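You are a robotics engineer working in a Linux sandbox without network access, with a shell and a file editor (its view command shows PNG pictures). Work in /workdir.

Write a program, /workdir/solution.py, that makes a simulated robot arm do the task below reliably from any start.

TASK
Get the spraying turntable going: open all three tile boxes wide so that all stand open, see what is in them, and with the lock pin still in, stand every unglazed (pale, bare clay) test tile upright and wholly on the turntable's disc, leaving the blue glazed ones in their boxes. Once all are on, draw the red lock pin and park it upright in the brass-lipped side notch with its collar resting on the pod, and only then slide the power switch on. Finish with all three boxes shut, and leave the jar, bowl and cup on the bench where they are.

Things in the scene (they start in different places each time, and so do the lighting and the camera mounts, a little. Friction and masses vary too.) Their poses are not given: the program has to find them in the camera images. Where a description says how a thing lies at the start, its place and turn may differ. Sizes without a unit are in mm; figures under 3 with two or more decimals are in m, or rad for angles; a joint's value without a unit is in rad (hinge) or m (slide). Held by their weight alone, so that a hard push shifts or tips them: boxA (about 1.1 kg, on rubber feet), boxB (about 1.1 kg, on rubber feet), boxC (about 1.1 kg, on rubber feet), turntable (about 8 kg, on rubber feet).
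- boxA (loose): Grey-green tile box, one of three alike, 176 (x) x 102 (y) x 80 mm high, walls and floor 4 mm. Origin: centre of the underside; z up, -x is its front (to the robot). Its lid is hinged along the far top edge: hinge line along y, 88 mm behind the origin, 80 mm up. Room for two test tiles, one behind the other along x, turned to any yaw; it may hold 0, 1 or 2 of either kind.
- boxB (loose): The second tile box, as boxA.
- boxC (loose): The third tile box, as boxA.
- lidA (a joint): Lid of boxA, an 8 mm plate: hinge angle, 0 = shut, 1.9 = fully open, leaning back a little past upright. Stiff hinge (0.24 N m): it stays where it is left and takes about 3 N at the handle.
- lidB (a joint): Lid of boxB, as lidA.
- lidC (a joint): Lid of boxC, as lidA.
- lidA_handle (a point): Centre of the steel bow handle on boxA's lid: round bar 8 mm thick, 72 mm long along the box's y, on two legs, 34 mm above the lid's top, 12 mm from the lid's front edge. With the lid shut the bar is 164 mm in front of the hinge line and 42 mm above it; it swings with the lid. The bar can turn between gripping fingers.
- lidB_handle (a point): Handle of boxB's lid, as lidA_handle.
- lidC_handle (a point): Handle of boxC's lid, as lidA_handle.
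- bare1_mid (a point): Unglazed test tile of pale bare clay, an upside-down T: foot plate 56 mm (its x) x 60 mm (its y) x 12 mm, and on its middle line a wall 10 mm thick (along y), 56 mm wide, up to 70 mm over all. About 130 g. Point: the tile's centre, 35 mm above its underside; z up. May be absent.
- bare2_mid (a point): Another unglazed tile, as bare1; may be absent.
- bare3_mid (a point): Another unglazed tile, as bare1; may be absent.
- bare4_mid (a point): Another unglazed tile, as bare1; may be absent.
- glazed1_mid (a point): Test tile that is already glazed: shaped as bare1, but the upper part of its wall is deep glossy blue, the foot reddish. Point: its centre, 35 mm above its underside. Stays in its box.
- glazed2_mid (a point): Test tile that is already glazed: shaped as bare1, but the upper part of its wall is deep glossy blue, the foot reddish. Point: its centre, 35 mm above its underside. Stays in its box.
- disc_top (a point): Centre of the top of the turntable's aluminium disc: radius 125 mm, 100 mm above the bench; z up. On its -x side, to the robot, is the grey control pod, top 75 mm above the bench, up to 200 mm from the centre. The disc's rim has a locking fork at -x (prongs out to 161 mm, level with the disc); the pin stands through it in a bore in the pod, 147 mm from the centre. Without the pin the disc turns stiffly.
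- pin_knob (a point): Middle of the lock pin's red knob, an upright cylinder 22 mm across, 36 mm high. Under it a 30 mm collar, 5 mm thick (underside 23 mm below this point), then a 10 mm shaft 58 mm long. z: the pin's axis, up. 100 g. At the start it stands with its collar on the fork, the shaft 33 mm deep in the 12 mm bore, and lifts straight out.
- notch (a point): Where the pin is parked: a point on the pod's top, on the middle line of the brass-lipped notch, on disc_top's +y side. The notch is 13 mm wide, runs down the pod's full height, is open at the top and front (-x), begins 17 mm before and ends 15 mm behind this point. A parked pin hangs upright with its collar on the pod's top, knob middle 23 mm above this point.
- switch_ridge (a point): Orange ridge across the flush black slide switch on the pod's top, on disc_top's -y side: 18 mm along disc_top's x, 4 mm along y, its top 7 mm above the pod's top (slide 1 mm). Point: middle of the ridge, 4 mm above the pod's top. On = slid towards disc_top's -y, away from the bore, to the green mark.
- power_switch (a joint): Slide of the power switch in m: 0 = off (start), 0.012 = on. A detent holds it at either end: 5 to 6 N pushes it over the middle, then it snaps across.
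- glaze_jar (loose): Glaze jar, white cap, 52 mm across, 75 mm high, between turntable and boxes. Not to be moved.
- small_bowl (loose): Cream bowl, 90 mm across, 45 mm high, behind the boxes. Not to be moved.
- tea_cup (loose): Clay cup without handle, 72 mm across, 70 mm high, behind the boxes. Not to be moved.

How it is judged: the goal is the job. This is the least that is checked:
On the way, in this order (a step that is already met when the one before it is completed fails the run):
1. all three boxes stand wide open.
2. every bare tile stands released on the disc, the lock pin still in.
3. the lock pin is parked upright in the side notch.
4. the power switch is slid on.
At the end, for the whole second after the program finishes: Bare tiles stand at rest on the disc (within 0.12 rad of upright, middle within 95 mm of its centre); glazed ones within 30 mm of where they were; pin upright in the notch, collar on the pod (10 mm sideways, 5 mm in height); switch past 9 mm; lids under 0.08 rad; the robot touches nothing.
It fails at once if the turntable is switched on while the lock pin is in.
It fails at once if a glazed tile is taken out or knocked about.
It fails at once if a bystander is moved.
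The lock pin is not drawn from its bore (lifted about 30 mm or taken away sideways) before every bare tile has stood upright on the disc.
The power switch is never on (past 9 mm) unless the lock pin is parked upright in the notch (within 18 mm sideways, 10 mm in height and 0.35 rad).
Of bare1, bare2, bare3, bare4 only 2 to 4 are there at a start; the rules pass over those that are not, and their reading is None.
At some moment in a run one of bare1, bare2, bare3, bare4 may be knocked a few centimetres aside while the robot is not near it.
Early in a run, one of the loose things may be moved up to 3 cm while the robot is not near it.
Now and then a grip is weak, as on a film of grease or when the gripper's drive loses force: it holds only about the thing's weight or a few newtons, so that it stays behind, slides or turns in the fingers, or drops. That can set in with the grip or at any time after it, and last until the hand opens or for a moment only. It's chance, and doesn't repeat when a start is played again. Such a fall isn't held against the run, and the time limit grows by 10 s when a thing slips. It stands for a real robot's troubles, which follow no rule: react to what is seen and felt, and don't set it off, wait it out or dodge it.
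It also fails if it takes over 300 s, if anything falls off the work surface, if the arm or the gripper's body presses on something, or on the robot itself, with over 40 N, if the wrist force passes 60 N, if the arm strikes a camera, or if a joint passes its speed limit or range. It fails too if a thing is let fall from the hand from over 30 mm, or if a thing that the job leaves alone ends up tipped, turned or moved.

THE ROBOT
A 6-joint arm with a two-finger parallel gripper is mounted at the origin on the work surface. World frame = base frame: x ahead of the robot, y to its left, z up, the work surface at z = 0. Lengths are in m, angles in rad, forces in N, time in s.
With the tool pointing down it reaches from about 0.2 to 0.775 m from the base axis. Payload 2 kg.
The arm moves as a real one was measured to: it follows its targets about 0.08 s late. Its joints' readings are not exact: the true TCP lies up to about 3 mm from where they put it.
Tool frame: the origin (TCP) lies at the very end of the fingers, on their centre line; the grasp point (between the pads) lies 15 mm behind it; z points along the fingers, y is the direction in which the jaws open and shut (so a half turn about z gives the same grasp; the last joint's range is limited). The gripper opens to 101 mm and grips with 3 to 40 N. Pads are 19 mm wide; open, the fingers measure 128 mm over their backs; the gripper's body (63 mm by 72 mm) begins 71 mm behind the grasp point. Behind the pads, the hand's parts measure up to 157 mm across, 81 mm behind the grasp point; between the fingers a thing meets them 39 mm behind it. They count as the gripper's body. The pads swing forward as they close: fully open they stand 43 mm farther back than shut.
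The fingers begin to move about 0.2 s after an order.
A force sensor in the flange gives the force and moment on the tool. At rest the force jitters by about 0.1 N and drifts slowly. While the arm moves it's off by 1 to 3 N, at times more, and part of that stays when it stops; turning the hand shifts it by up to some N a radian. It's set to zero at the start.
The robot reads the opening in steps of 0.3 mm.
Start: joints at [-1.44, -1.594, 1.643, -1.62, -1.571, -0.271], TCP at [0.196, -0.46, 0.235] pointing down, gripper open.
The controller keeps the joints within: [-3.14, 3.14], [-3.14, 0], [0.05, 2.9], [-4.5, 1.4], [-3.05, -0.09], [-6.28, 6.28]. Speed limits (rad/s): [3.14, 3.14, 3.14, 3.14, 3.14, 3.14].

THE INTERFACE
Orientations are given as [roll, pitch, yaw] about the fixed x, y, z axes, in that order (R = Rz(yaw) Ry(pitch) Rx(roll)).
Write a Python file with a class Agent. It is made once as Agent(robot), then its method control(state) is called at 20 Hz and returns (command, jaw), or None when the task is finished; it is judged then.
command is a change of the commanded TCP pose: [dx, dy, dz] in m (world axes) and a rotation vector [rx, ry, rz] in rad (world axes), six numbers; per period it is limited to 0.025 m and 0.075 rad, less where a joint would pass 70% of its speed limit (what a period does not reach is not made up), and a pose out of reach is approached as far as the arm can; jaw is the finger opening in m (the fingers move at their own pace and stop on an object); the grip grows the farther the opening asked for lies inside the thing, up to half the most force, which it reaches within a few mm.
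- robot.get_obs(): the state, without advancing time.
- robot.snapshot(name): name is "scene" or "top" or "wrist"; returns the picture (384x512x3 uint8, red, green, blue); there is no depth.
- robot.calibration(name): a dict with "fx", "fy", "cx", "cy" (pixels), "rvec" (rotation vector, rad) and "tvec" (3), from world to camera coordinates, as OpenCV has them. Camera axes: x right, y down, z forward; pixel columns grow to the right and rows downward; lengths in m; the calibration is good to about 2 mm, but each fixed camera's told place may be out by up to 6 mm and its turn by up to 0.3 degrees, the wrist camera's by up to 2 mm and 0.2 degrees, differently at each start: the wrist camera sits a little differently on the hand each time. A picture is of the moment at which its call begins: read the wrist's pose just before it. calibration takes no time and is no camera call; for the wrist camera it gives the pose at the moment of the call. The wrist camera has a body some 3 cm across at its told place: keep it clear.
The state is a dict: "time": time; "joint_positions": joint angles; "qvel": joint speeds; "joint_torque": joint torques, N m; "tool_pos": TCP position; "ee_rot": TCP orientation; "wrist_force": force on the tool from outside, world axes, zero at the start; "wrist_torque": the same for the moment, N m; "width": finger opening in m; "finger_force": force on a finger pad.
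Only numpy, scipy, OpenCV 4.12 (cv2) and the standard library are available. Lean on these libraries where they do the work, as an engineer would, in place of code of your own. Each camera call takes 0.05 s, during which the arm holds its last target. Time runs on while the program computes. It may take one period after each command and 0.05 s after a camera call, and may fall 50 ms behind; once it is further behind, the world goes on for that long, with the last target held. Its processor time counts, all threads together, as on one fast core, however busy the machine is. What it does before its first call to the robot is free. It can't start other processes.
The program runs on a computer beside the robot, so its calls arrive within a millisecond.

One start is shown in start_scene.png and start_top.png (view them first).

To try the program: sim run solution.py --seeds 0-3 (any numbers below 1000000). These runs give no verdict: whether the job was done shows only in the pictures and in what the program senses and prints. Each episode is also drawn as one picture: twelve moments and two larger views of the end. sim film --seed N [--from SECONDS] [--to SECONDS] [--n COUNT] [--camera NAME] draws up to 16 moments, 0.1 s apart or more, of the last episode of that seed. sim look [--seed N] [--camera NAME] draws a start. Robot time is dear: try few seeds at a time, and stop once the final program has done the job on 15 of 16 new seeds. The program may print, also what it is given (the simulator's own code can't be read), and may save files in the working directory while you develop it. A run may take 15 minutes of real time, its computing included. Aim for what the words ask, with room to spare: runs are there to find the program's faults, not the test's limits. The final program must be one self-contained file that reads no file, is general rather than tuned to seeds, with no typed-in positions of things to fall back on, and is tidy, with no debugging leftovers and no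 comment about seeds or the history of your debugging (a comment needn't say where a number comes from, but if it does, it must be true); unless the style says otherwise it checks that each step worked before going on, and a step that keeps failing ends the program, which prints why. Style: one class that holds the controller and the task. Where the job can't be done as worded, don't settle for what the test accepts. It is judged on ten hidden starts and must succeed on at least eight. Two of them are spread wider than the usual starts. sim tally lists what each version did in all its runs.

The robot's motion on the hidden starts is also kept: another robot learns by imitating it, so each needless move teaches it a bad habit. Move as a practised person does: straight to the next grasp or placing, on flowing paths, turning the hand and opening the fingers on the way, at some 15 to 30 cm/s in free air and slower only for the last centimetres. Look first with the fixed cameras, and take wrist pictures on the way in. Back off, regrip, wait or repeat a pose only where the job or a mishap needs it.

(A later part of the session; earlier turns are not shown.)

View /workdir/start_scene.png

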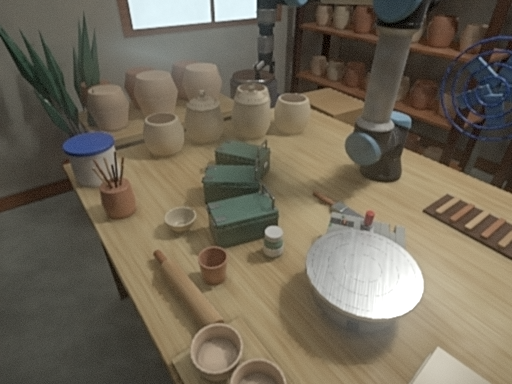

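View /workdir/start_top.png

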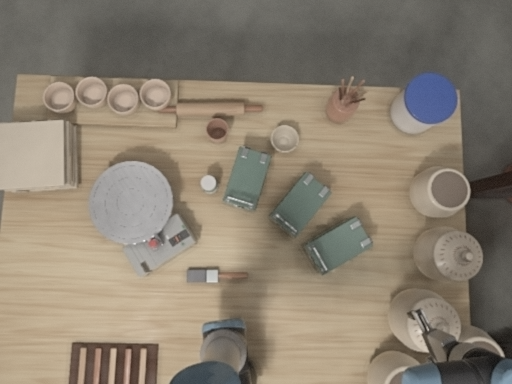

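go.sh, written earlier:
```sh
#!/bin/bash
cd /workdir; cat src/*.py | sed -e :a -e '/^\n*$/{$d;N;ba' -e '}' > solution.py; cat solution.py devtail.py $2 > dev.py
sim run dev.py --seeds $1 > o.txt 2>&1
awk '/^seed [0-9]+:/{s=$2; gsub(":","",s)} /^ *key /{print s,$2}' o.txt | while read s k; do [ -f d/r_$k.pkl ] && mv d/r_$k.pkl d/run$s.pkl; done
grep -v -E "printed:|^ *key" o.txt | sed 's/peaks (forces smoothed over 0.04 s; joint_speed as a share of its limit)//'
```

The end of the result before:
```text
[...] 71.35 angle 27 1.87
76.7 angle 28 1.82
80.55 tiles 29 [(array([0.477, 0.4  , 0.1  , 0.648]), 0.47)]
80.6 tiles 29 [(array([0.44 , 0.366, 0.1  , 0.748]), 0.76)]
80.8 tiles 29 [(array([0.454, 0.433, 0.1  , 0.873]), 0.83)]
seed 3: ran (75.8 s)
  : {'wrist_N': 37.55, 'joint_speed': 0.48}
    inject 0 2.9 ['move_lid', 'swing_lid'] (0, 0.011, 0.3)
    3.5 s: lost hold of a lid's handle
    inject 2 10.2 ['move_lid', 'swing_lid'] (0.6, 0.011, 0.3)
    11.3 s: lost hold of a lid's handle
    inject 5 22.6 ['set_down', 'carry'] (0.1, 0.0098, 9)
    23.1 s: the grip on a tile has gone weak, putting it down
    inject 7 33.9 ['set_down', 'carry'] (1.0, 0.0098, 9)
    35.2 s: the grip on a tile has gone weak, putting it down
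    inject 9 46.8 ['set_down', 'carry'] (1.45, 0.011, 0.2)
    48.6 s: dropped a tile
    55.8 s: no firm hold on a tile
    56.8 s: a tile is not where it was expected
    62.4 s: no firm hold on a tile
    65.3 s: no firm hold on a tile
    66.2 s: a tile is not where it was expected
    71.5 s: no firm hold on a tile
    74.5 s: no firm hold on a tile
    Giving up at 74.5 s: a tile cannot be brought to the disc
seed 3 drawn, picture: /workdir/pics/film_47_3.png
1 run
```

```bash
cd /workdir && cat go.sh && wc -l src/*.py solution.py && cat src/a_head.py src/b_task.py
```

```bash
cd /workdir && cat src/c_tiles.py src/d_geom.py
```

```bash
cd /workdir && cat src/e_motion.py; cat devtail.py; cat inj.py t1.py
```

```bash
cd /workdir && cat src/f_vision.py
```

```text
#!/bin/bash
cd /workdir; cat src/*.py | sed -e :a -e '/^\n*$/{$d;N;ba' -e '}' > solution.py; cat solution.py devtail.py $2 > dev.py
sim run dev.py --seeds $1 > o.txt 2>&1
awk '/^seed [0-9]+:/{s=$2; gsub(":","",s)} /^ *key /{print s,$2}' o.txt | while read s k; do [ -f d/r_$k.pkl ] && mv d/r_$k.pkl d/run$s.pkl; done
grep -v -E "printed:|^ *key" o.txt | sed 's/peaks (forces smoothed over 0.04 s; joint_speed as a share of its limit)//'
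   116 src/a_head.py
   139 src/b_task.py
   392 src/c_tiles.py
    52 src/d_geom.py
   251 src/e_motion.py
   521 src/f_vision.py
  1470 solution.py
  2941 total
"""Load the spraying turntable with the bare test tiles, unlock it and switch it on.

Conventions
  hand pose  [x, y, z, yaw, tilt about the tool's x, tilt about the tool's y]; with no tilt
             the fingers point down and the wrist camera is on the side that yaw points to.
  frame      [x, y, z, yaw] of a box (centre of its underside) or of the turntable (on the
             bench under the disc's centre).
The task is a generator that control() advances once per period, while the hand follows a
queue of planned poses, so that looking and thinking overlap with moving.
"""
from collections import deque, namedtuple
from itertools import product
from types import SimpleNamespace

import cv2
import numpy as np
from scipy.optimize import least_squares
from scipy.spatial.transform import Rotation

PERIOD = 0.05
TRIES = 4
UP = np.array([0.0, 0.0, 1.0])

# Motion. METRIC turns a change of hand pose into a path length.
METRIC = np.array([1, 1, 1, 0.15, 0.15, 0.15])
FAST, BRISK, SLOW, CREEP = 0.28, 0.18, 0.08, 0.015
TURN_RATE, WRIST_RATE, ELBOW_RATE, ACCEL = 1.35, 1.9, 1.5, 0.8
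MAX_REACH = 0.80                       # shoulder to first wrist joint
# Ways across, shortest first: extra height on leaving, on arriving, and bulge towards the base.
DETOURS = sorted(product((0, 0.035, 0.07, 0.12), (0, 0.035, 0.07), (0, 0.05, 0.1)),
                 key=lambda d: d[0] + d[1] + 0.6 * d[2])

# The hand and a held tile as balls (x, y, z, radius) in the tool frame.
CAMERA = np.array([0.0885, 0.0094, -0.1743])
HAND = [(0, y, z, r) for s in (-1, 1) for y, z, r in
        ((s * 0.018, -0.01, 0.011), (s * 0.024, -0.055, 0.018))]
HAND += [(0, 0, -0.12, 0.042), (0, 0, -0.17, 0.045), (0, 0, -0.22, 0.05), (*CAMERA, 0.026)]
WEAK = 5.0                             # pad force below which a grip has gone weak
TILE_BALLS = [(x, y, 0.034, 0.013) for x, y in product((-0.02, 0, 0.02), repeat=2)]

# Boxes and lids.
BOX_HALF = np.array([0.088, 0.051])
BOX_TOP, BOX_FLOOR = 0.080, 0.004
BAR = np.array([-0.164, 0.0, 0.042])   # handle bar from the hinge line, lid shut
BAR_DEPTH, BAR_GRIP = 0.007, 0.0064    # bar behind the fingertips; opening for a light grip
LID_OPEN = 1.86

# Tiles: foot and wall as (centre, half sizes) from the middle of the underside.
TILE = np.array([[[0, 0, 0.006], [0.028, 0.030, 0.006]],
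                 [[0, 0, 0.035], [0.028, 0.005, 0.035]]])
TILE_TOP, TILE_HOLD, TILE_PITCH = 0.070, 0.044, 0.074
TILE_CORNERS = np.array([c + h * signs for c, h in TILE for signs in product((-1, 1), repeat=3)])
TILE_FOUND = 0.45                      # least score of a tile that is really there

# The ways a tile can rest: its axes and origin in its frame (a fallen tile's top points along
# +x), and the grasp from above: fingertips' place, opening and the thickness held.
Posture = namedtuple("Posture", "axes origin tips opening thickness")
UPRIGHT = Posture(np.eye(3), (0, 0, 0), (0, 0, TILE_HOLD), 0.026, 0.010)
ON_END = Posture(Rotation.from_euler("y", np.pi / 2).as_matrix(), (-0.03, 0, 0.028),
                 (0.01, 0, 0.031), 0.026, 0.010)
LEANING = Posture(Rotation.from_euler("zy", (np.pi / 2, 1.978)).as_matrix(), (-0.025, 0, 0.0323),
                  (-0.003, 0, 0.001), 0.068, 0.056)

# Turntable. The pod's width, switch plate and notch are measured from wrist pictures.
DISC_RADIUS, DISC_TOP, POD_TOP = 0.125, 0.100, 0.075
POD_X, POD_Y = (-0.200, -0.1015), (-0.0953, 0.098)
PLATE_X, PLATE_Y = (-0.179, -0.1535), (-0.094, -0.0313)
NOTCH_X, NOTCH_Y = -0.183, 0.0673
BORE_X, KNOB = -0.147, 0.022
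NOTCH_BACK = NOTCH_X + 0.015
PIN_TOP, PIN_KNOB, PIN_HOLD, PIN_SHAFT = 0.041, 0.023, 0.013, 0.058   # from the collar's underside

# Channels of a developed picture.
GREEN, LIGHT, BLUE, SEEN = range(4)


class Agent:
    def __init__(self, robot):
        self.robot = robot
        self.state = robot.get_obs()
        self.cmd = np.r_[self.state["tool_pos"], self.state["ee_rot"][2], 0.0, 0.0]
        self.velocity = np.zeros(6)
        self.queue = deque()
        self.jaw = self.state["width"]
        self.forces = deque(maxlen=8)
        self.camera_shift = np.zeros(3)     # wrist camera's mounting error, tool frame
        self.top_shift = np.zeros(3)        # top camera's error on the bench
        self.scene_shift = None             # scene camera's error at the disc
        self.way_out = 0.0                  # how far to draw back before the fingers are free
        self.left_at = self.entered_at = 0  # periods still queued at the two corners of a journey
        self.boxes = []
        self.just_opened = None             # box to look into while leaving it
        self.table = None                   # frame of the turntable
        self.pin = None                     # underside of the collar, while the pin stands
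        self.ridge = None                   # the switch's ridge in the turntable's frame
        self.placed = []                    # tiles on the disc
        self.bare_bench = None              # rows of x, y and the radius that is free round them
        self.tile_edges = self.tile_outline()
        self.steps = self.task()

    def control(self, state):
        self.state = state
        self.forces.append(np.array(state["wrist_force"]))
        try:
            next(self.steps)
        except StopIteration:
            return None
        except RuntimeError as problem:
            print(f"Giving up at {state['time']:.1f} s: {problem}")
            return None
        goal = self.queue.popleft() if self.queue else self.cmd
        turn = Rotation.from_matrix(self.axes(goal) @ self.axes(self.cmd).T).as_rotvec()
        command = np.r_[goal[:3] - self.cmd[:3], turn]
        self.velocity, self.cmd = (goal - self.cmd) / PERIOD, goal
        return command, self.jaw

    # ------------------------------------------------------------------ the job

    def task(self):
        self.calibrate_wrist(self.look("wrist"))
        self.survey_bench()
        for box in self.boxes:
            yield from self.move_lid(box, opening=True)
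            self.just_opened = box
        yield from self.load_disc()
        yield from self.start_turntable()
        for box in reversed(self.boxes):
            yield from self.move_lid(box, opening=False)
        yield from self.finish()

    def report(self, mishap):
        print(f"{self.state['time']:.1f} s: {mishap}")

    def survey_bench(self):
        for _ in range(TRIES):
            view = self.look("top")
            frames, self.table = self.find_boxes(view), self.find_turntable(view)
            if len(frames) == 3 and self.table is not None:
                self.boxes = [SimpleNamespace(frame=frame, first_seen=frame, angle=0.0, lean=0.0,
                                              wide=LID_OPEN, tiles=None) for frame in frames]
                self.pin = self.to_world(self.table, (BORE_X, 0, DISC_TOP))
                self.bare_bench = self.find_bare_bench(view)
                return
        raise RuntimeError("the top camera does not show three boxes and the turntable")

    def finish(self):
        """Draw back from the last lid, and put right any tile that has been knocked since."""
        yield from self.withdraw()
        yield from self.survey_disc()
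        yield from self.tidy_disc()
        yield from self.withdraw()

    # ------------------------------------------------------------------ lids

    def lid_pose(self, box, angle):
        """Hand pose that holds the handle's bar; the hand leans back as the lid rises."""
        axes, hinge = self.lid_axes(box.frame, angle)
        yaw = self.nearest(box.frame[3], np.arctan2(box.frame[1], box.frame[0])) - np.pi / 2
        return self.backed(np.r_[hinge + axes @ BAR, yaw, -box.lean * angle / box.wide, 0], -BAR_DEPTH)

    def choose_swing(self, box):
        """The widest lid angle, and most finger room beside the lid, that the arm can reach."""
        for lean in np.arange(0.2, -0.4, -0.025):
            box.lean, box.wide = lean, LID_OPEN + min(lean, 0)
            if self.reach(self.backed(self.lid_pose(box, box.wide), 0.065)) < MAX_REACH:
                return

    def sight_lid(self, box):
        """Update a box's frame and lid angle from a wrist picture; False if it is not seen."""
        view = self.look("wrist")
        frame = self.find_shut_box(view, box.frame) if box.angle == 0 else None
        if frame is not None:
            box.frame = frame
            return True
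        if box.angle > 1.5:
            self.track_box(view, box)
        yield
        angle = self.find_lid_angle(view, box.frame)
        if angle is None:
            return False
        if abs(angle - box.angle) > 0.04:
            box.angle = max(angle, 0.0)
        return True

    def swing_lid(self, box, opening, rest):
        """Take the held handle round the hinge, giving way to radial force; False if it slips.

        Shutting goes on until the lid is felt to rest on its box.
        """
        sign, stop = (1, box.wide) if opening else (-1, -0.07)
        rate, give = 0.0, 0.0
        while sign * (stop - box.angle) > 1e-6:
            force = self.forces[-1] - rest
            if self.state["finger_force"] < 2:
                self.halt()
                return False
            if not opening and box.angle < 0.15 and force[2] > 7:
                box.angle = 0.0
                yield from self.relieve()
                return True
            radial = self.lid_axes(box.frame, box.angle)[0] @ BAR / np.linalg.norm(BAR)
            strain = force @ radial - np.clip(force @ radial, -2.5, 2.5)
            give = np.clip(give + 5e-5 * strain, -0.01, 0.01)
            ahead = max(stop - box.angle if opening else box.angle - 0.035, 0)
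            rate = min(rate + 3 * PERIOD, 1.15, np.sqrt(5 * ahead + 0.12 ** 2))
            box.angle += sign * min(rate * PERIOD, abs(stop - box.angle))
            self.queue.append(self.lid_pose(box, box.angle) + np.r_[give * radial, 0, 0, 0])
            yield
        return opening

    def move_lid(self, box, opening):
        """Take a lid's handle, swing the lid open or shut and let go."""
        for attempt in range(TRIES):
            self.choose_swing(box)
            self.approach([self.lid_pose(box, box.angle)], 0.075 if box.angle > 1.2 else 0.115, 0.04)
            yield from self.follow(self.left_at)
            self.jaw = 0.019 if box.angle > 0.5 else 0.028
            yield from self.look_in_passing(self.entered_at + 4)
            yield from self.follow(self.entered_at - 2)
            if not (yield from self.sight_lid(box)):
                self.report("a lid is not where it was expected")
                yield from self.follow()
                continue
            self.choose_swing(box)
            self.jaw = 0.019 if box.angle > 0.5 else 0.028
            done = yield from self.reach_in(self.lid_pose(box, box.angle), 0.035, BAR_GRIP)
            rest = np.mean(list(self.forces)[-3:], axis=0)
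            done = done and (yield from self.gripped(0.007))
            done = done and (yield from self.swing_lid(box, opening, rest))
            box.angle = max(box.angle, 0.0)
            yield from self.release(0.018, 0.065 if box.angle > 1.2 else 0.045)
            if done:
                return
            self.report("lost hold of a lid's handle")
        raise RuntimeError(f"a lid will not {'open' if opening else 'shut'}")

    def look_in_passing(self, remaining):
        """Look into the box that has just been opened, as the camera passes over it."""
        box, self.just_opened = self.just_opened, None
        if box is None:
            return
        while len(self.queue) > remaining:
            x, y, _ = self.to_local(box.frame, self.cmd[:3] + self.axes(self.cmd) @ CAMERA)
            if x < 0.1 or y > -0.01:
                break
            yield
        yield from self.look_into(box, self.look("wrist"))

    def look_into(self, box, view):
        """Note the bare tiles in an open box, if the picture shows all that is in it."""
        tiles = yield from self.tiles_in_box(view, box)
        shown = self.flatten(view, box.frame + [0, 0, BOX_TOP, 0], (0.07, 0.035), 0.005)[..., SEEN].mean()
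        if shown > 0.93 and all(tile.kind for tile in tiles):
            box.tiles = [tile for tile in tiles if tile.kind == "bare"]
```

```text
    # ------------------------------------------------------------------ tiles

    def load_disc(self):
        last = self.boxes[-1]
        self.approach([np.r_[self.to_world(last.frame, (-0.02, 0, 0.15)), self.cmd[3] - 0.5, 0, 0]], 0.1, 0.05)
        yield from self.follow(self.left_at)
        yield from self.look_in_passing(0)
        self.top_shift = np.median([box.first_seen[:3] - box.frame[:3] for box in self.boxes], axis=0)
        for box in reversed(self.boxes):
            if box.tiles is None:
                yield from self.look_into(box, (yield from self.look_at(box.frame)))
            if box.tiles is None:
                raise RuntimeError("cannot see into a box")
            while box.tiles:
                box.tiles.sort(key=lambda t: abs(self.nearest(t.frame[3] - self.cmd[3], -0.5, np.pi) + 0.5))
                yield from self.move_tile(box.tiles.pop(0))
                yield from self.tidy_disc()
        if len(self.placed) < 2:
            raise RuntimeError("fewer than two bare tiles were found")

    def tidy_disc(self):
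        """Stand again the tiles that are no longer well on the disc."""
        for tile in [tile for tile in self.placed if tile.astray]:
            self.report("a tile is no longer well on the disc")
            self.placed = [other for other in self.placed if other is not tile]
            yield from self.move_tile(tile)

    def well_on_disc(self, tile, radius=0.08):
        return (tile.posture is UPRIGHT and tile.frame[2] == DISC_TOP
                and np.linalg.norm(tile.frame[:2] - self.table[:2]) < radius)

    def move_table(self, shift):
        """Take note that the turntable, and all that is on it, is farther along."""
        self.table = self.table + np.r_[shift, 0]
        if self.pin is not None:
            self.pin = self.pin + shift
        for tile in self.placed:
            tile.frame[:3] += shift

    def survey_disc(self):
        """Check the turntable and the tiles on it with the fixed cameras; mark those astray."""
        if self.scene_shift is None:
            centre = self.find_disc(self.look("top"), self.table)
            if centre is not None:
                self.move_table(np.r_[centre - self.table[:2], 0])
            yield
        view = self.look("scene")
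        centre = self.find_disc(view, self.table)
        if centre is not None:
            shift = np.r_[centre - self.table[:2], 0]
            if self.scene_shift is not None and np.linalg.norm(shift - self.scene_shift) > 0.018:
                self.move_table(shift - self.scene_shift)
            else:
                self.scene_shift = shift
        if self.scene_shift is not None:
            view.eye -= self.scene_shift
        chart = self.chart(view, np.r_[self.table[:2], DISC_TOP + 0.03, 0], (0.2, 0.2))
        yield
        for tile in self.placed:
            seen = yield from self.search_tiles(view, chart, DISC_TOP, [(tile.frame - chart.frame)[:2]],
                                                (0.024, 0.024), 1)
            tile.astray = not (seen and seen[0].score > 0.55
                               and np.linalg.norm((seen[0].frame - tile.frame)[:2]) < 0.016)
        for tile in [tile for tile in self.placed if tile.astray]:
            seen = yield from self.search_tiles(
                view, chart, DISC_TOP, list(product((-0.06, 0.06), repeat=2)), (0.06, 0.06), 1,
                allowed=lambda points: self.vacant(points, DISC_TOP, [t for t in self.placed if not t.astray]))
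            if seen and seen[0].score > 0.6:
                tile.frame = seen[0].frame
                tile.astray = not self.well_on_disc(tile, 0.07)

    def tile_grasps(self, tile):
        """Hand poses that hold a tile: either way round if it stands, else camera to its top."""
        azimuth = np.arctan2(tile.frame[1], tile.frame[0])
        turns = (0, np.pi) if tile.posture is UPRIGHT else (0,)
        return [np.r_[self.to_world(tile.frame, tile.posture.tips),
                      self.nearest(tile.frame[3] + turn, azimuth - 0.9 * np.pi), 0, 0] for turn in turns]

    def sight_tile(self, tile):
        """The tile as the wrist camera now sees it, or None."""
        view = self.look("wrist")
        if tile.box is None or tile.posture is not UPRIGHT:
            return (yield from self.find_stray(view, tile.frame, 0.045, 0.55, (tile.posture,)))
        seen = [t for t in (yield from self.tiles_in_box(view, tile.box)) if t.kind == "bare"]
        seen.sort(key=lambda t: np.linalg.norm(t.frame[:2] - tile.frame[:2]))
        if len(seen) > len(tile.box.tiles or []) and seen[-1].score > 0.6:
            tile.box.tiles = seen[1:]
        return seen[0] if seen else None

    def seek_tile(self, near):
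        """Search round a point for a tile that has gone astray."""
        for shift in ((0, 0), (-0.09, 0), (0, 0.1), (0, -0.1), (0.09, 0)):
            point = near[:2] + shift
            tile = yield from self.find_stray((yield from self.look_at(point)), point, 0.1, 0.67)
            if tile is not None:
                return tile
        raise RuntimeError("a tile that went astray cannot be found")

    def move_tile(self, tile):
        """Bring a tile to the disc from wherever and however it is."""
        for _ in range(2 * TRIES):
            grasp = self.approach(self.tile_grasps(tile), 0.15 if tile.frame[2] < POD_TOP else 0.1, 0.07)
            yield from self.follow(self.left_at)
            self.jaw = tile.posture.opening
            yield from self.follow(self.entered_at)
            expected, tile = tile, (yield from self.sight_tile(tile))
            if tile is None:
                self.report("a tile is not where it was expected")
                tile = yield from self.seek_tile(expected.frame)
                continue
            if self.well_on_disc(tile):
                tile.astray = False
                self.placed.append(tile)
                return
            grasps = self.tile_grasps(tile)
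            grasp[:4] = *grasps[0][:3], self.nearest(grasps[0][3], grasp[3], 2 * np.pi / len(grasps))
            if self.clearance([grasp], HAND[-1:], self.obstacles())[0] < -0.005:
                raise RuntimeError("there is no room for the hand at a tile")
            held = yield from self.reach_in(grasp, 0.05, tile.posture.thickness - 0.01)
            if held and tile.posture is UPRIGHT and tile.frame[2] < POD_TOP:
                yield from self.follow()
                yield from self.survey_disc()
            held = held and (yield from self.gripped(tile.posture.thickness))
            if not held:
                self.report("no firm hold on a tile")
                yield from self.release(tile.posture.opening, 0.06)
                continue
            self.way_out = max(0.04, 0.124 - tile.frame[2])
            tile = yield from (self.set_down(tile) if tile.posture is UPRIGHT else self.stand_up(tile))
            if tile is None:
                return
        raise RuntimeError("a tile cannot be brought to the disc")

    def choose_spot(self):
        """Hand pose for standing the held tile on a free spot near the disc's centre."""
        yaw = self.nearest(self.table[3], self.cmd[3] + 0.4, np.pi / 2)
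        slots = self.to_world(self.table, [(x, y, DISC_TOP) for x, y in
                                           product((TILE_PITCH / 2, -TILE_PITCH / 2), repeat=2)])
        far_first = any(box.tiles for box in self.boxes)
        slots = sorted(slots, key=lambda p: np.linalg.norm(p - self.cmd[:3]), reverse=far_first)
        x, y = (g.ravel() for g in self.grid((0.08, 0.08), 0.005))
        others = sorted((p for p in zip(x, y, 0 * x + DISC_TOP) if np.hypot(*p[:2]) < 0.07),
                        key=lambda p: np.hypot(*p[:2]))
        spots = np.vstack([slots, self.to_world(self.table, others)])
        gaps = np.full(len(spots), np.inf)
        for tile in self.placed:
            width = 0.03 * (1 + abs(np.cos(tile.frame[3] - yaw)) + abs(np.sin(tile.frame[3] - yaw)))
            apart = np.hstack([(spots - tile.frame[:3]) @ self.yawed(a)[:, :2] for a in (yaw, tile.frame[3])])
            gaps = np.minimum(gaps, np.abs(apart).max(1) - width)
        return np.r_[spots[np.minimum(gaps, 0.007).argmax()] + TILE_HOLD * UP, yaw, 0, 0]

    def set_down(self, tile):
        """Carry the held tile to the disc and stand it there. Returns it if that is in doubt."""
        source = self.cmd
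        spot = self.travel([self.choose_spot()], 0.055, self.lowering, TILE_BALLS)
        outcome = yield from self.carry(spot, UPRIGHT.thickness)
        square = outcome == "down" and abs(self.cmd[2] - spot[2] + 0.003) < 0.008
        if outcome == "down" and self.cmd[2] > spot[2] + 0.04:
            self.report("the spot for a tile is taken")
            self.way_out = 0.03
            spot = self.travel([source], 0.124, self.lowering, TILE_BALLS)
            outcome = yield from self.carry(spot, UPRIGHT.thickness)
        if outcome == "weak":
            self.report("the grip on a tile has gone weak, putting it down")
            spot = self.nearest_rest(source, spot)
            outcome = yield from self.put_down(spot, UPRIGHT.thickness, 0.05)
        if outcome == "lost":
            return (yield from self.dropped(tile, source))
        yield from self.release(0.022, 0.055)
        if spot is source:
            return tile
        tile = SimpleNamespace(frame=np.r_[spot[:2], self.floor_at(spot[:3]), spot[3]],
                               posture=UPRIGHT, box=None, astray=False)
        if not square:
            return tile
        self.placed.append(tile)
        return None

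    def nearest_rest(self, *poses):
        """Of the given hand poses and the bare bench, the quickest place to stand the held tile."""
        bench = np.c_[self.bare_bench[:, :2], np.tile([TILE_HOLD, self.cmd[3], 0, 0], (len(self.bare_bench), 1))]
        ahead = self.cmd[:2] + 0.15 * self.velocity[:2]
        bench = bench[np.argsort(np.linalg.norm(bench[:, :2] - ahead, axis=1))[:40]]
        bench = bench[self.clearance(bench, [*HAND, (0, 0, 0.02, 0.045)], self.obstacles()) > 0]
        return min([*poses, *bench], key=lambda pose: np.linalg.norm(pose[:2] - ahead))

    def dropped(self, tile, source):
        """Find the tile that has just left the fingers."""
        self.report("dropped a tile")
        near = self.state["tool_pos"]
        yield from self.release(UPRIGHT.opening, 0.04)
        if np.linalg.norm((near - source[:3])[:2]) < 0.015:
            return tile
        return (yield from self.seek_tile(near))

    def stand_up(self, tile):
        """Lay the hand over so as to stand a fallen tile on the bare bench; returns the tile."""
        source, lean = self.cmd, 1.25
        corners = self.to_world(tile.frame, TILE_CORNERS @ tile.posture.axes.T + tile.posture.origin)
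        corners = (corners - source[:3]) @ self.axes(source)
        height = -(corners @ self.axes([0, 0, 0, 0, 0, lean]).T)[:, 2].min()
        x, y, free = self.bare_bench.T
        yaws = np.arctan2(y, x) + np.arcsin(0.19 / np.hypot(x, y)) - np.pi / 2
        spots = np.c_[x, y, 0 * x + height, yaws, 0 * x, 0 * x + lean]
        gaps = self.clearance(spots, [*HAND, (0, 0, -0.33, 0.08), (0, 0, 0, 0.06)], self.obstacles())
        merit = np.minimum(np.minimum(gaps, free - 0.05), 0.04) - 0.3 * np.abs(np.hypot(x, y) - 0.48)
        spot = spots[np.where(gaps > 0.01, merit, -np.inf).argmax()]
        if not (gaps > 0.01).any():
            raise RuntimeError("there is no room to stand a fallen tile up")
        self.travel([np.r_[spot[:2], 0.16, spot[3], 0, 0]], 0.0,
                    lambda goal: [(self.raised(spot, 0.06), BRISK, 0.02), *self.lowering(spot, SLOW)],
                    [(0, 0, 0, 0.05)])
        if (yield from self.carry(spot, tile.posture.thickness, weak=0.2)) == "lost":
            return (yield from self.dropped(tile, source))
        yield from self.release(tile.posture.opening, 0.0)
        yield from self.pause(0.3)
        clear = self.backed(self.cmd, 0.07)
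        self.plan((clear, SLOW, 0.02), (np.r_[clear[:2], 0.2, clear[3], 0, 0], BRISK, 0))
        yield from self.follow(4)
        yaw = spot[3] + (np.pi / 2 if tile.posture is LEANING else 0)
        return SimpleNamespace(frame=np.r_[spot[:2], 0, yaw], posture=UPRIGHT, box=None)

    # ------------------------------------------------------------------ pin and switch

    def pod_pose(self, point):
        """Hand pose at a point of the turntable's frame: jaws across the notch, camera in front."""
        azimuth = np.arctan2(self.table[1], self.table[0])
        return np.r_[self.to_world(self.table, point), self.nearest(self.table[3], azimuth) - np.pi, 0, 0]

    def start_turntable(self):
        """Park the pin and, once it is seen to be parked, slide the switch on."""
        for _ in range(2 * TRIES):
            if self.pin is None:
                yield from self.fetch_fallen_pin()
            elif self.pin[2] > POD_TOP:
                yield from self.draw_pin()
            elif (yield from self.slide_switch()):
                return
        raise RuntimeError("the switch will not slide on" if self.pin is not None and self.pin[2] == POD_TOP
                           else "the pin cannot be parked")

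    def sight_pin(self, view):
        """Set the pin's place to the bore or the notch, wherever it stands, else to None."""
        for point in ((BORE_X, 0, DISC_TOP), (NOTCH_X, NOTCH_Y, POD_TOP)):
            self.pin = self.find_knob(view, self.to_world(self.table, point))
            if self.pin is not None:
                self.pin[2] = point[2]
                return

    def draw_pin(self):
        """Take the pin from its bore to the notch, if all the tiles are well on the disc."""
        self.approach([self.pod_pose((BORE_X, 0, DISC_TOP + PIN_HOLD))], 0.11, 0.045)
        yield from self.follow(self.left_at)
        self.jaw = 0.042
        yield from self.follow(self.entered_at - 1)
        view = self.look("wrist")
        table = self.find_pod(view, self.table)
        if table is None:
            self.report("the pod is not where it was expected")
            yield from self.survey_disc()
            return
        self.table = table
        yield
        self.sight_pin(view)
        if self.ridge is None:
            self.ridge = self.find_ridge(view)
        if self.pin is None or self.pin[2] == POD_TOP:
            return
        grasp = self.pod_pose(self.to_local(self.table, self.pin + PIN_HOLD * UP))
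        held = yield from self.reach_in(grasp, 0.04, 0.01)
        if held:
            yield from self.follow()
            yield from self.survey_disc()
        held = held and (yield from self.gripped(KNOB))
        if held and not any(tile.astray for tile in self.placed):
            yield from self.hang_pin()
        yield from self.release(0.034, 0.05)
        yield from self.tidy_disc()

    def hang_pin(self):
        """Lift the held pin out and lower it into the notch, or back if the grip fails early."""
        grasp, seat = self.cmd, self.pod_pose((NOTCH_X, NOTCH_Y, POD_TOP + PIN_HOLD))
        legs = [(self.raised(grasp, 0.03), 0.7 * BRISK, 0.01),
                (self.raised(grasp, PIN_SHAFT + 0.019), BRISK, 0.018),
                (self.raised(seat, PIN_SHAFT + 0.037), BRISK, 0.02)]
        for side in (0, 0.002, -0.002, 0.004, -0.004):
            seat = self.pod_pose((NOTCH_X, NOTCH_Y + side, POD_TOP + PIN_HOLD))
            self.plan(*legs, (self.raised(seat, PIN_SHAFT + 0.008), SLOW, 0.004),
                      (self.raised(seat, PIN_SHAFT - 0.002), 2 * CREEP, 0.003),
                      (self.raised(seat, 0.005), 0.7 * BRISK, 0.003), (self.raised(seat, -0.008), CREEP, 0))
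            outcome = yield from self.carry(seat, KNOB)
            if outcome != "down" or self.cmd[2] < seat[2] + 0.035:
                break
            self.report("the pin has met the notch's lip")
            legs = [(self.raised(self.cmd, 0.006), SLOW, 0.002)]
        in_bore = np.linalg.norm((self.cmd - grasp)[:2]) < 0.001
        if outcome == "weak":
            self.report("the grip on the pin has gone weak, putting it down")
            outcome = yield from self.put_down(grasp if in_bore else seat, KNOB, PIN_SHAFT + 0.03)
        if outcome == "lost":
            self.report("dropped the pin")
        if not in_bore:
            self.pin = None if outcome == "lost" else np.r_[seat[:2], POD_TOP]

    def fetch_fallen_pin(self):
        """Find the dropped pin and, if it lies on its side, take it by the knob to the notch."""
        for point in ((-0.23, 0.04, 0), (-0.34, 0.04, 0), (-0.2, 0.17, 0), (-0.2, -0.1, 0), (-0.08, 0, 0)):
            view = yield from self.look_at(self.to_world(self.table, point))
            self.sight_pin(view)
            pin = self.find_fallen_pin(view)
            if self.pin is not None or pin is not None:
                break
        else:
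            raise RuntimeError("the dropped pin cannot be found")
        if self.pin is not None:
            return
        self.jaw = 0.042
        self.approach([self.pin_grasp(pin)], 0.12, 0.1)
        yield from self.follow()
        pin = self.find_fallen_pin(self.look("wrist"))
        if pin is None:
            return
        grasp = self.pin_grasp(pin)
        grasp[3] = self.nearest(grasp[3], self.cmd[3])
        held = yield from self.reach_in(grasp, 0.04, 0.01)
        if held and (yield from self.gripped(KNOB)):
            yield from self.pivot_pin((pin[:3] - grasp[:3]) @ self.axes(grasp), -grasp[5])
        yield from self.release(0.036, 0.06)

    def pin_grasp(self, pin):
        """Hand pose at a lying pin's knob, leaning away from its shaft as far as there is room."""
        yaw = self.nearest(pin[3], np.arctan2(pin[1], pin[0]) - 0.9 * np.pi)
        for lean in (0.35, 0.2, 0.0):
            grasp = np.r_[pin[:3], yaw, 0, -lean]
            grasp = self.backed(grasp, -0.007 + 0.0095 * np.tan(lean))
            if self.clearance([grasp], HAND[4:], self.obstacles())[0] > 0.005 and self.reach(grasp) > 0.26:
                break
        return grasp

    def pivot_pin(self, knob, pitch):
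        """Set the shaft's tip against the notch's back and turn the pin upright about it.

        The knob (given in the tool frame) turns between the pads; pitch is the shaft's slope
        when the fingers point down.
        """
        lean, length = 0.55, PIN_KNOB + PIN_SHAFT

        def pose(x, z):
            at = self.pod_pose((x, NOTCH_Y, z)) + np.r_[0, 0, 0, 0, 0, lean]
            return at - np.r_[self.axes(at) @ knob, 0, 0, 0]

        x, z = NOTCH_BACK - 0.005, max(POD_TOP - 0.025, POD_TOP + 0.035 - length * np.sin(pitch + lean))
        arc = [pose(x - length * np.cos(a), z + length * np.sin(a))
               for a in np.linspace(pitch + lean, np.pi / 2, 8)]
        start = pose(x - length * np.cos(pitch + lean) - 0.04, z + length * np.sin(pitch + lean))
        seat = pose(x, POD_TOP + PIN_KNOB)
        self.way_out = 0.1
        self.travel([start], 0.04, lambda goal: [(goal, SLOW, 0.01), *((p, 0.5 * SLOW, 0.005) for p in arc),
                                                 *self.lowering(seat, 0.5 * SLOW)], [(-0.06, 0, 0.02, 0.025)])
        if (yield from self.carry(seat, KNOB, weak=0.2)) == "lost":
            self.report("dropped the pin")
        else:
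            self.pin = self.to_world(self.table, (NOTCH_X, NOTCH_Y, POD_TOP))

    def slide_switch(self):
        """Feel for the slide beside its ridge and push it across; whether it is then seen on."""
        if self.ridge is None:
            raise RuntimeError("the switch has not been seen")
        x, y, _ = self.ridge
        beside = self.pod_pose((x, y + 0.02, POD_TOP))
        self.travel([beside], 0.08, lambda goal: [(self.raised(goal, 0.02), BRISK, 0.006),
                                                  (self.raised(goal, 0.007), SLOW, 0.002),
                                                  (self.raised(goal, -0.004), CREEP, 0)])
        yield from self.follow(self.left_at + 3)
        self.jaw = 0.0
        yield from self.follow(self.entered_at)
        self.sight_pin(self.look("wrist"))
        if self.pin is None or self.pin[2] > POD_TOP:
            self.report("the pin is not in the notch")
            return False
        yield from self.feel(-UP, 3)
        push = self.yawed(self.table[3]) @ (0, -1, 0)
        clear = self.raised(self.cmd, 0.0015)
        self.plan((clear, 2 * CREEP, 0.001), (clear + np.r_[0.015 * push, 0, 0, 0], 2 * CREEP, 0))
        self.forces.extend([self.forces[0]] * self.forces.maxlen)
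        yield from self.feel(push, 12, remaining=1)
        self.plan((self.raised(self.cmd, 0.12), BRISK, 0))
        while self.state["tool_pos"][2] < clear[2] + 0.03:
            yield
        ridge = self.find_ridge(self.look("wrist"))
        return ridge is not None and y - ridge[1] > 0.009

    # ------------------------------------------------------------------ geometry

    @staticmethod
    def yawed(angle):
        c, s = np.cos(angle), np.sin(angle)
        return np.array([[c, -s, 0], [s, c, 0], [0, 0, 1]])

    @staticmethod
    def nearest(angle, reference, period=2 * np.pi):
        """The angle, changed by whole periods to lie closest to the reference."""
        return reference + (angle - reference + period / 2) % period - period / 2

    @staticmethod
    def axes(pose):
        """Tool axes (as columns) of a hand pose or of an array of them."""
        pose = np.asarray(pose)
        c, s = np.cos(pose[..., 3]), np.sin(pose[..., 3])
        o = np.zeros_like(c)
        down = np.stack([c, s, o, s, -c, o, o, o, o - 1], -1).reshape(*c.shape, 3, 3)
        return down @ Rotation.from_rotvec(np.stack([pose[..., 4], pose[..., 5], o], -1)).as_matrix()

    @staticmethod
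    def raised(pose, height):
        return pose + np.r_[0, 0, height, 0, 0, 0]

    def backed(self, pose, distance):
        """The pose drawn back along the fingers."""
        return pose - np.r_[distance * self.axes(pose)[:, 2], 0, 0, 0]

    def to_world(self, frame, points):
        return np.asarray(points) @ self.yawed(frame[3]).T + frame[:3]

    def to_local(self, frame, points):
        return (np.asarray(points) - frame[:3]) @ self.yawed(frame[3])

    def lid_axes(self, frame, angle):
        """Axes of a lid at a hinge angle, and the middle of its hinge line."""
        c, s = np.cos(angle), np.sin(angle)
        return (self.yawed(frame[3]) @ np.array([[c, 0, s], [0, 1, 0], [-s, 0, c]]),
                self.to_world(frame, [BOX_HALF[0], 0, BOX_TOP]))

    def reach(self, poses):
        """Distance from the shoulder to the first wrist joint (UR5e link lengths)."""
        fingers = self.axes(poses)[..., 2]
        wrist = poses[..., :3] - 0.3334 * fingers
        radius = np.maximum(np.hypot(wrist[..., 0], wrist[..., 1]), 0.134)
        base = np.arctan2(wrist[..., 1], wrist[..., 0]) - np.arcsin(0.134 / radius)
        side = np.stack([-np.sin(base), np.cos(base), 0 * base], -1)
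        link = np.cross(fingers, side)
        link /= np.linalg.norm(link, axis=-1, keepdims=True)
        return np.linalg.norm(wrist - 0.1 * link - 0.134 * side - 0.163 * UP, axis=-1)
```

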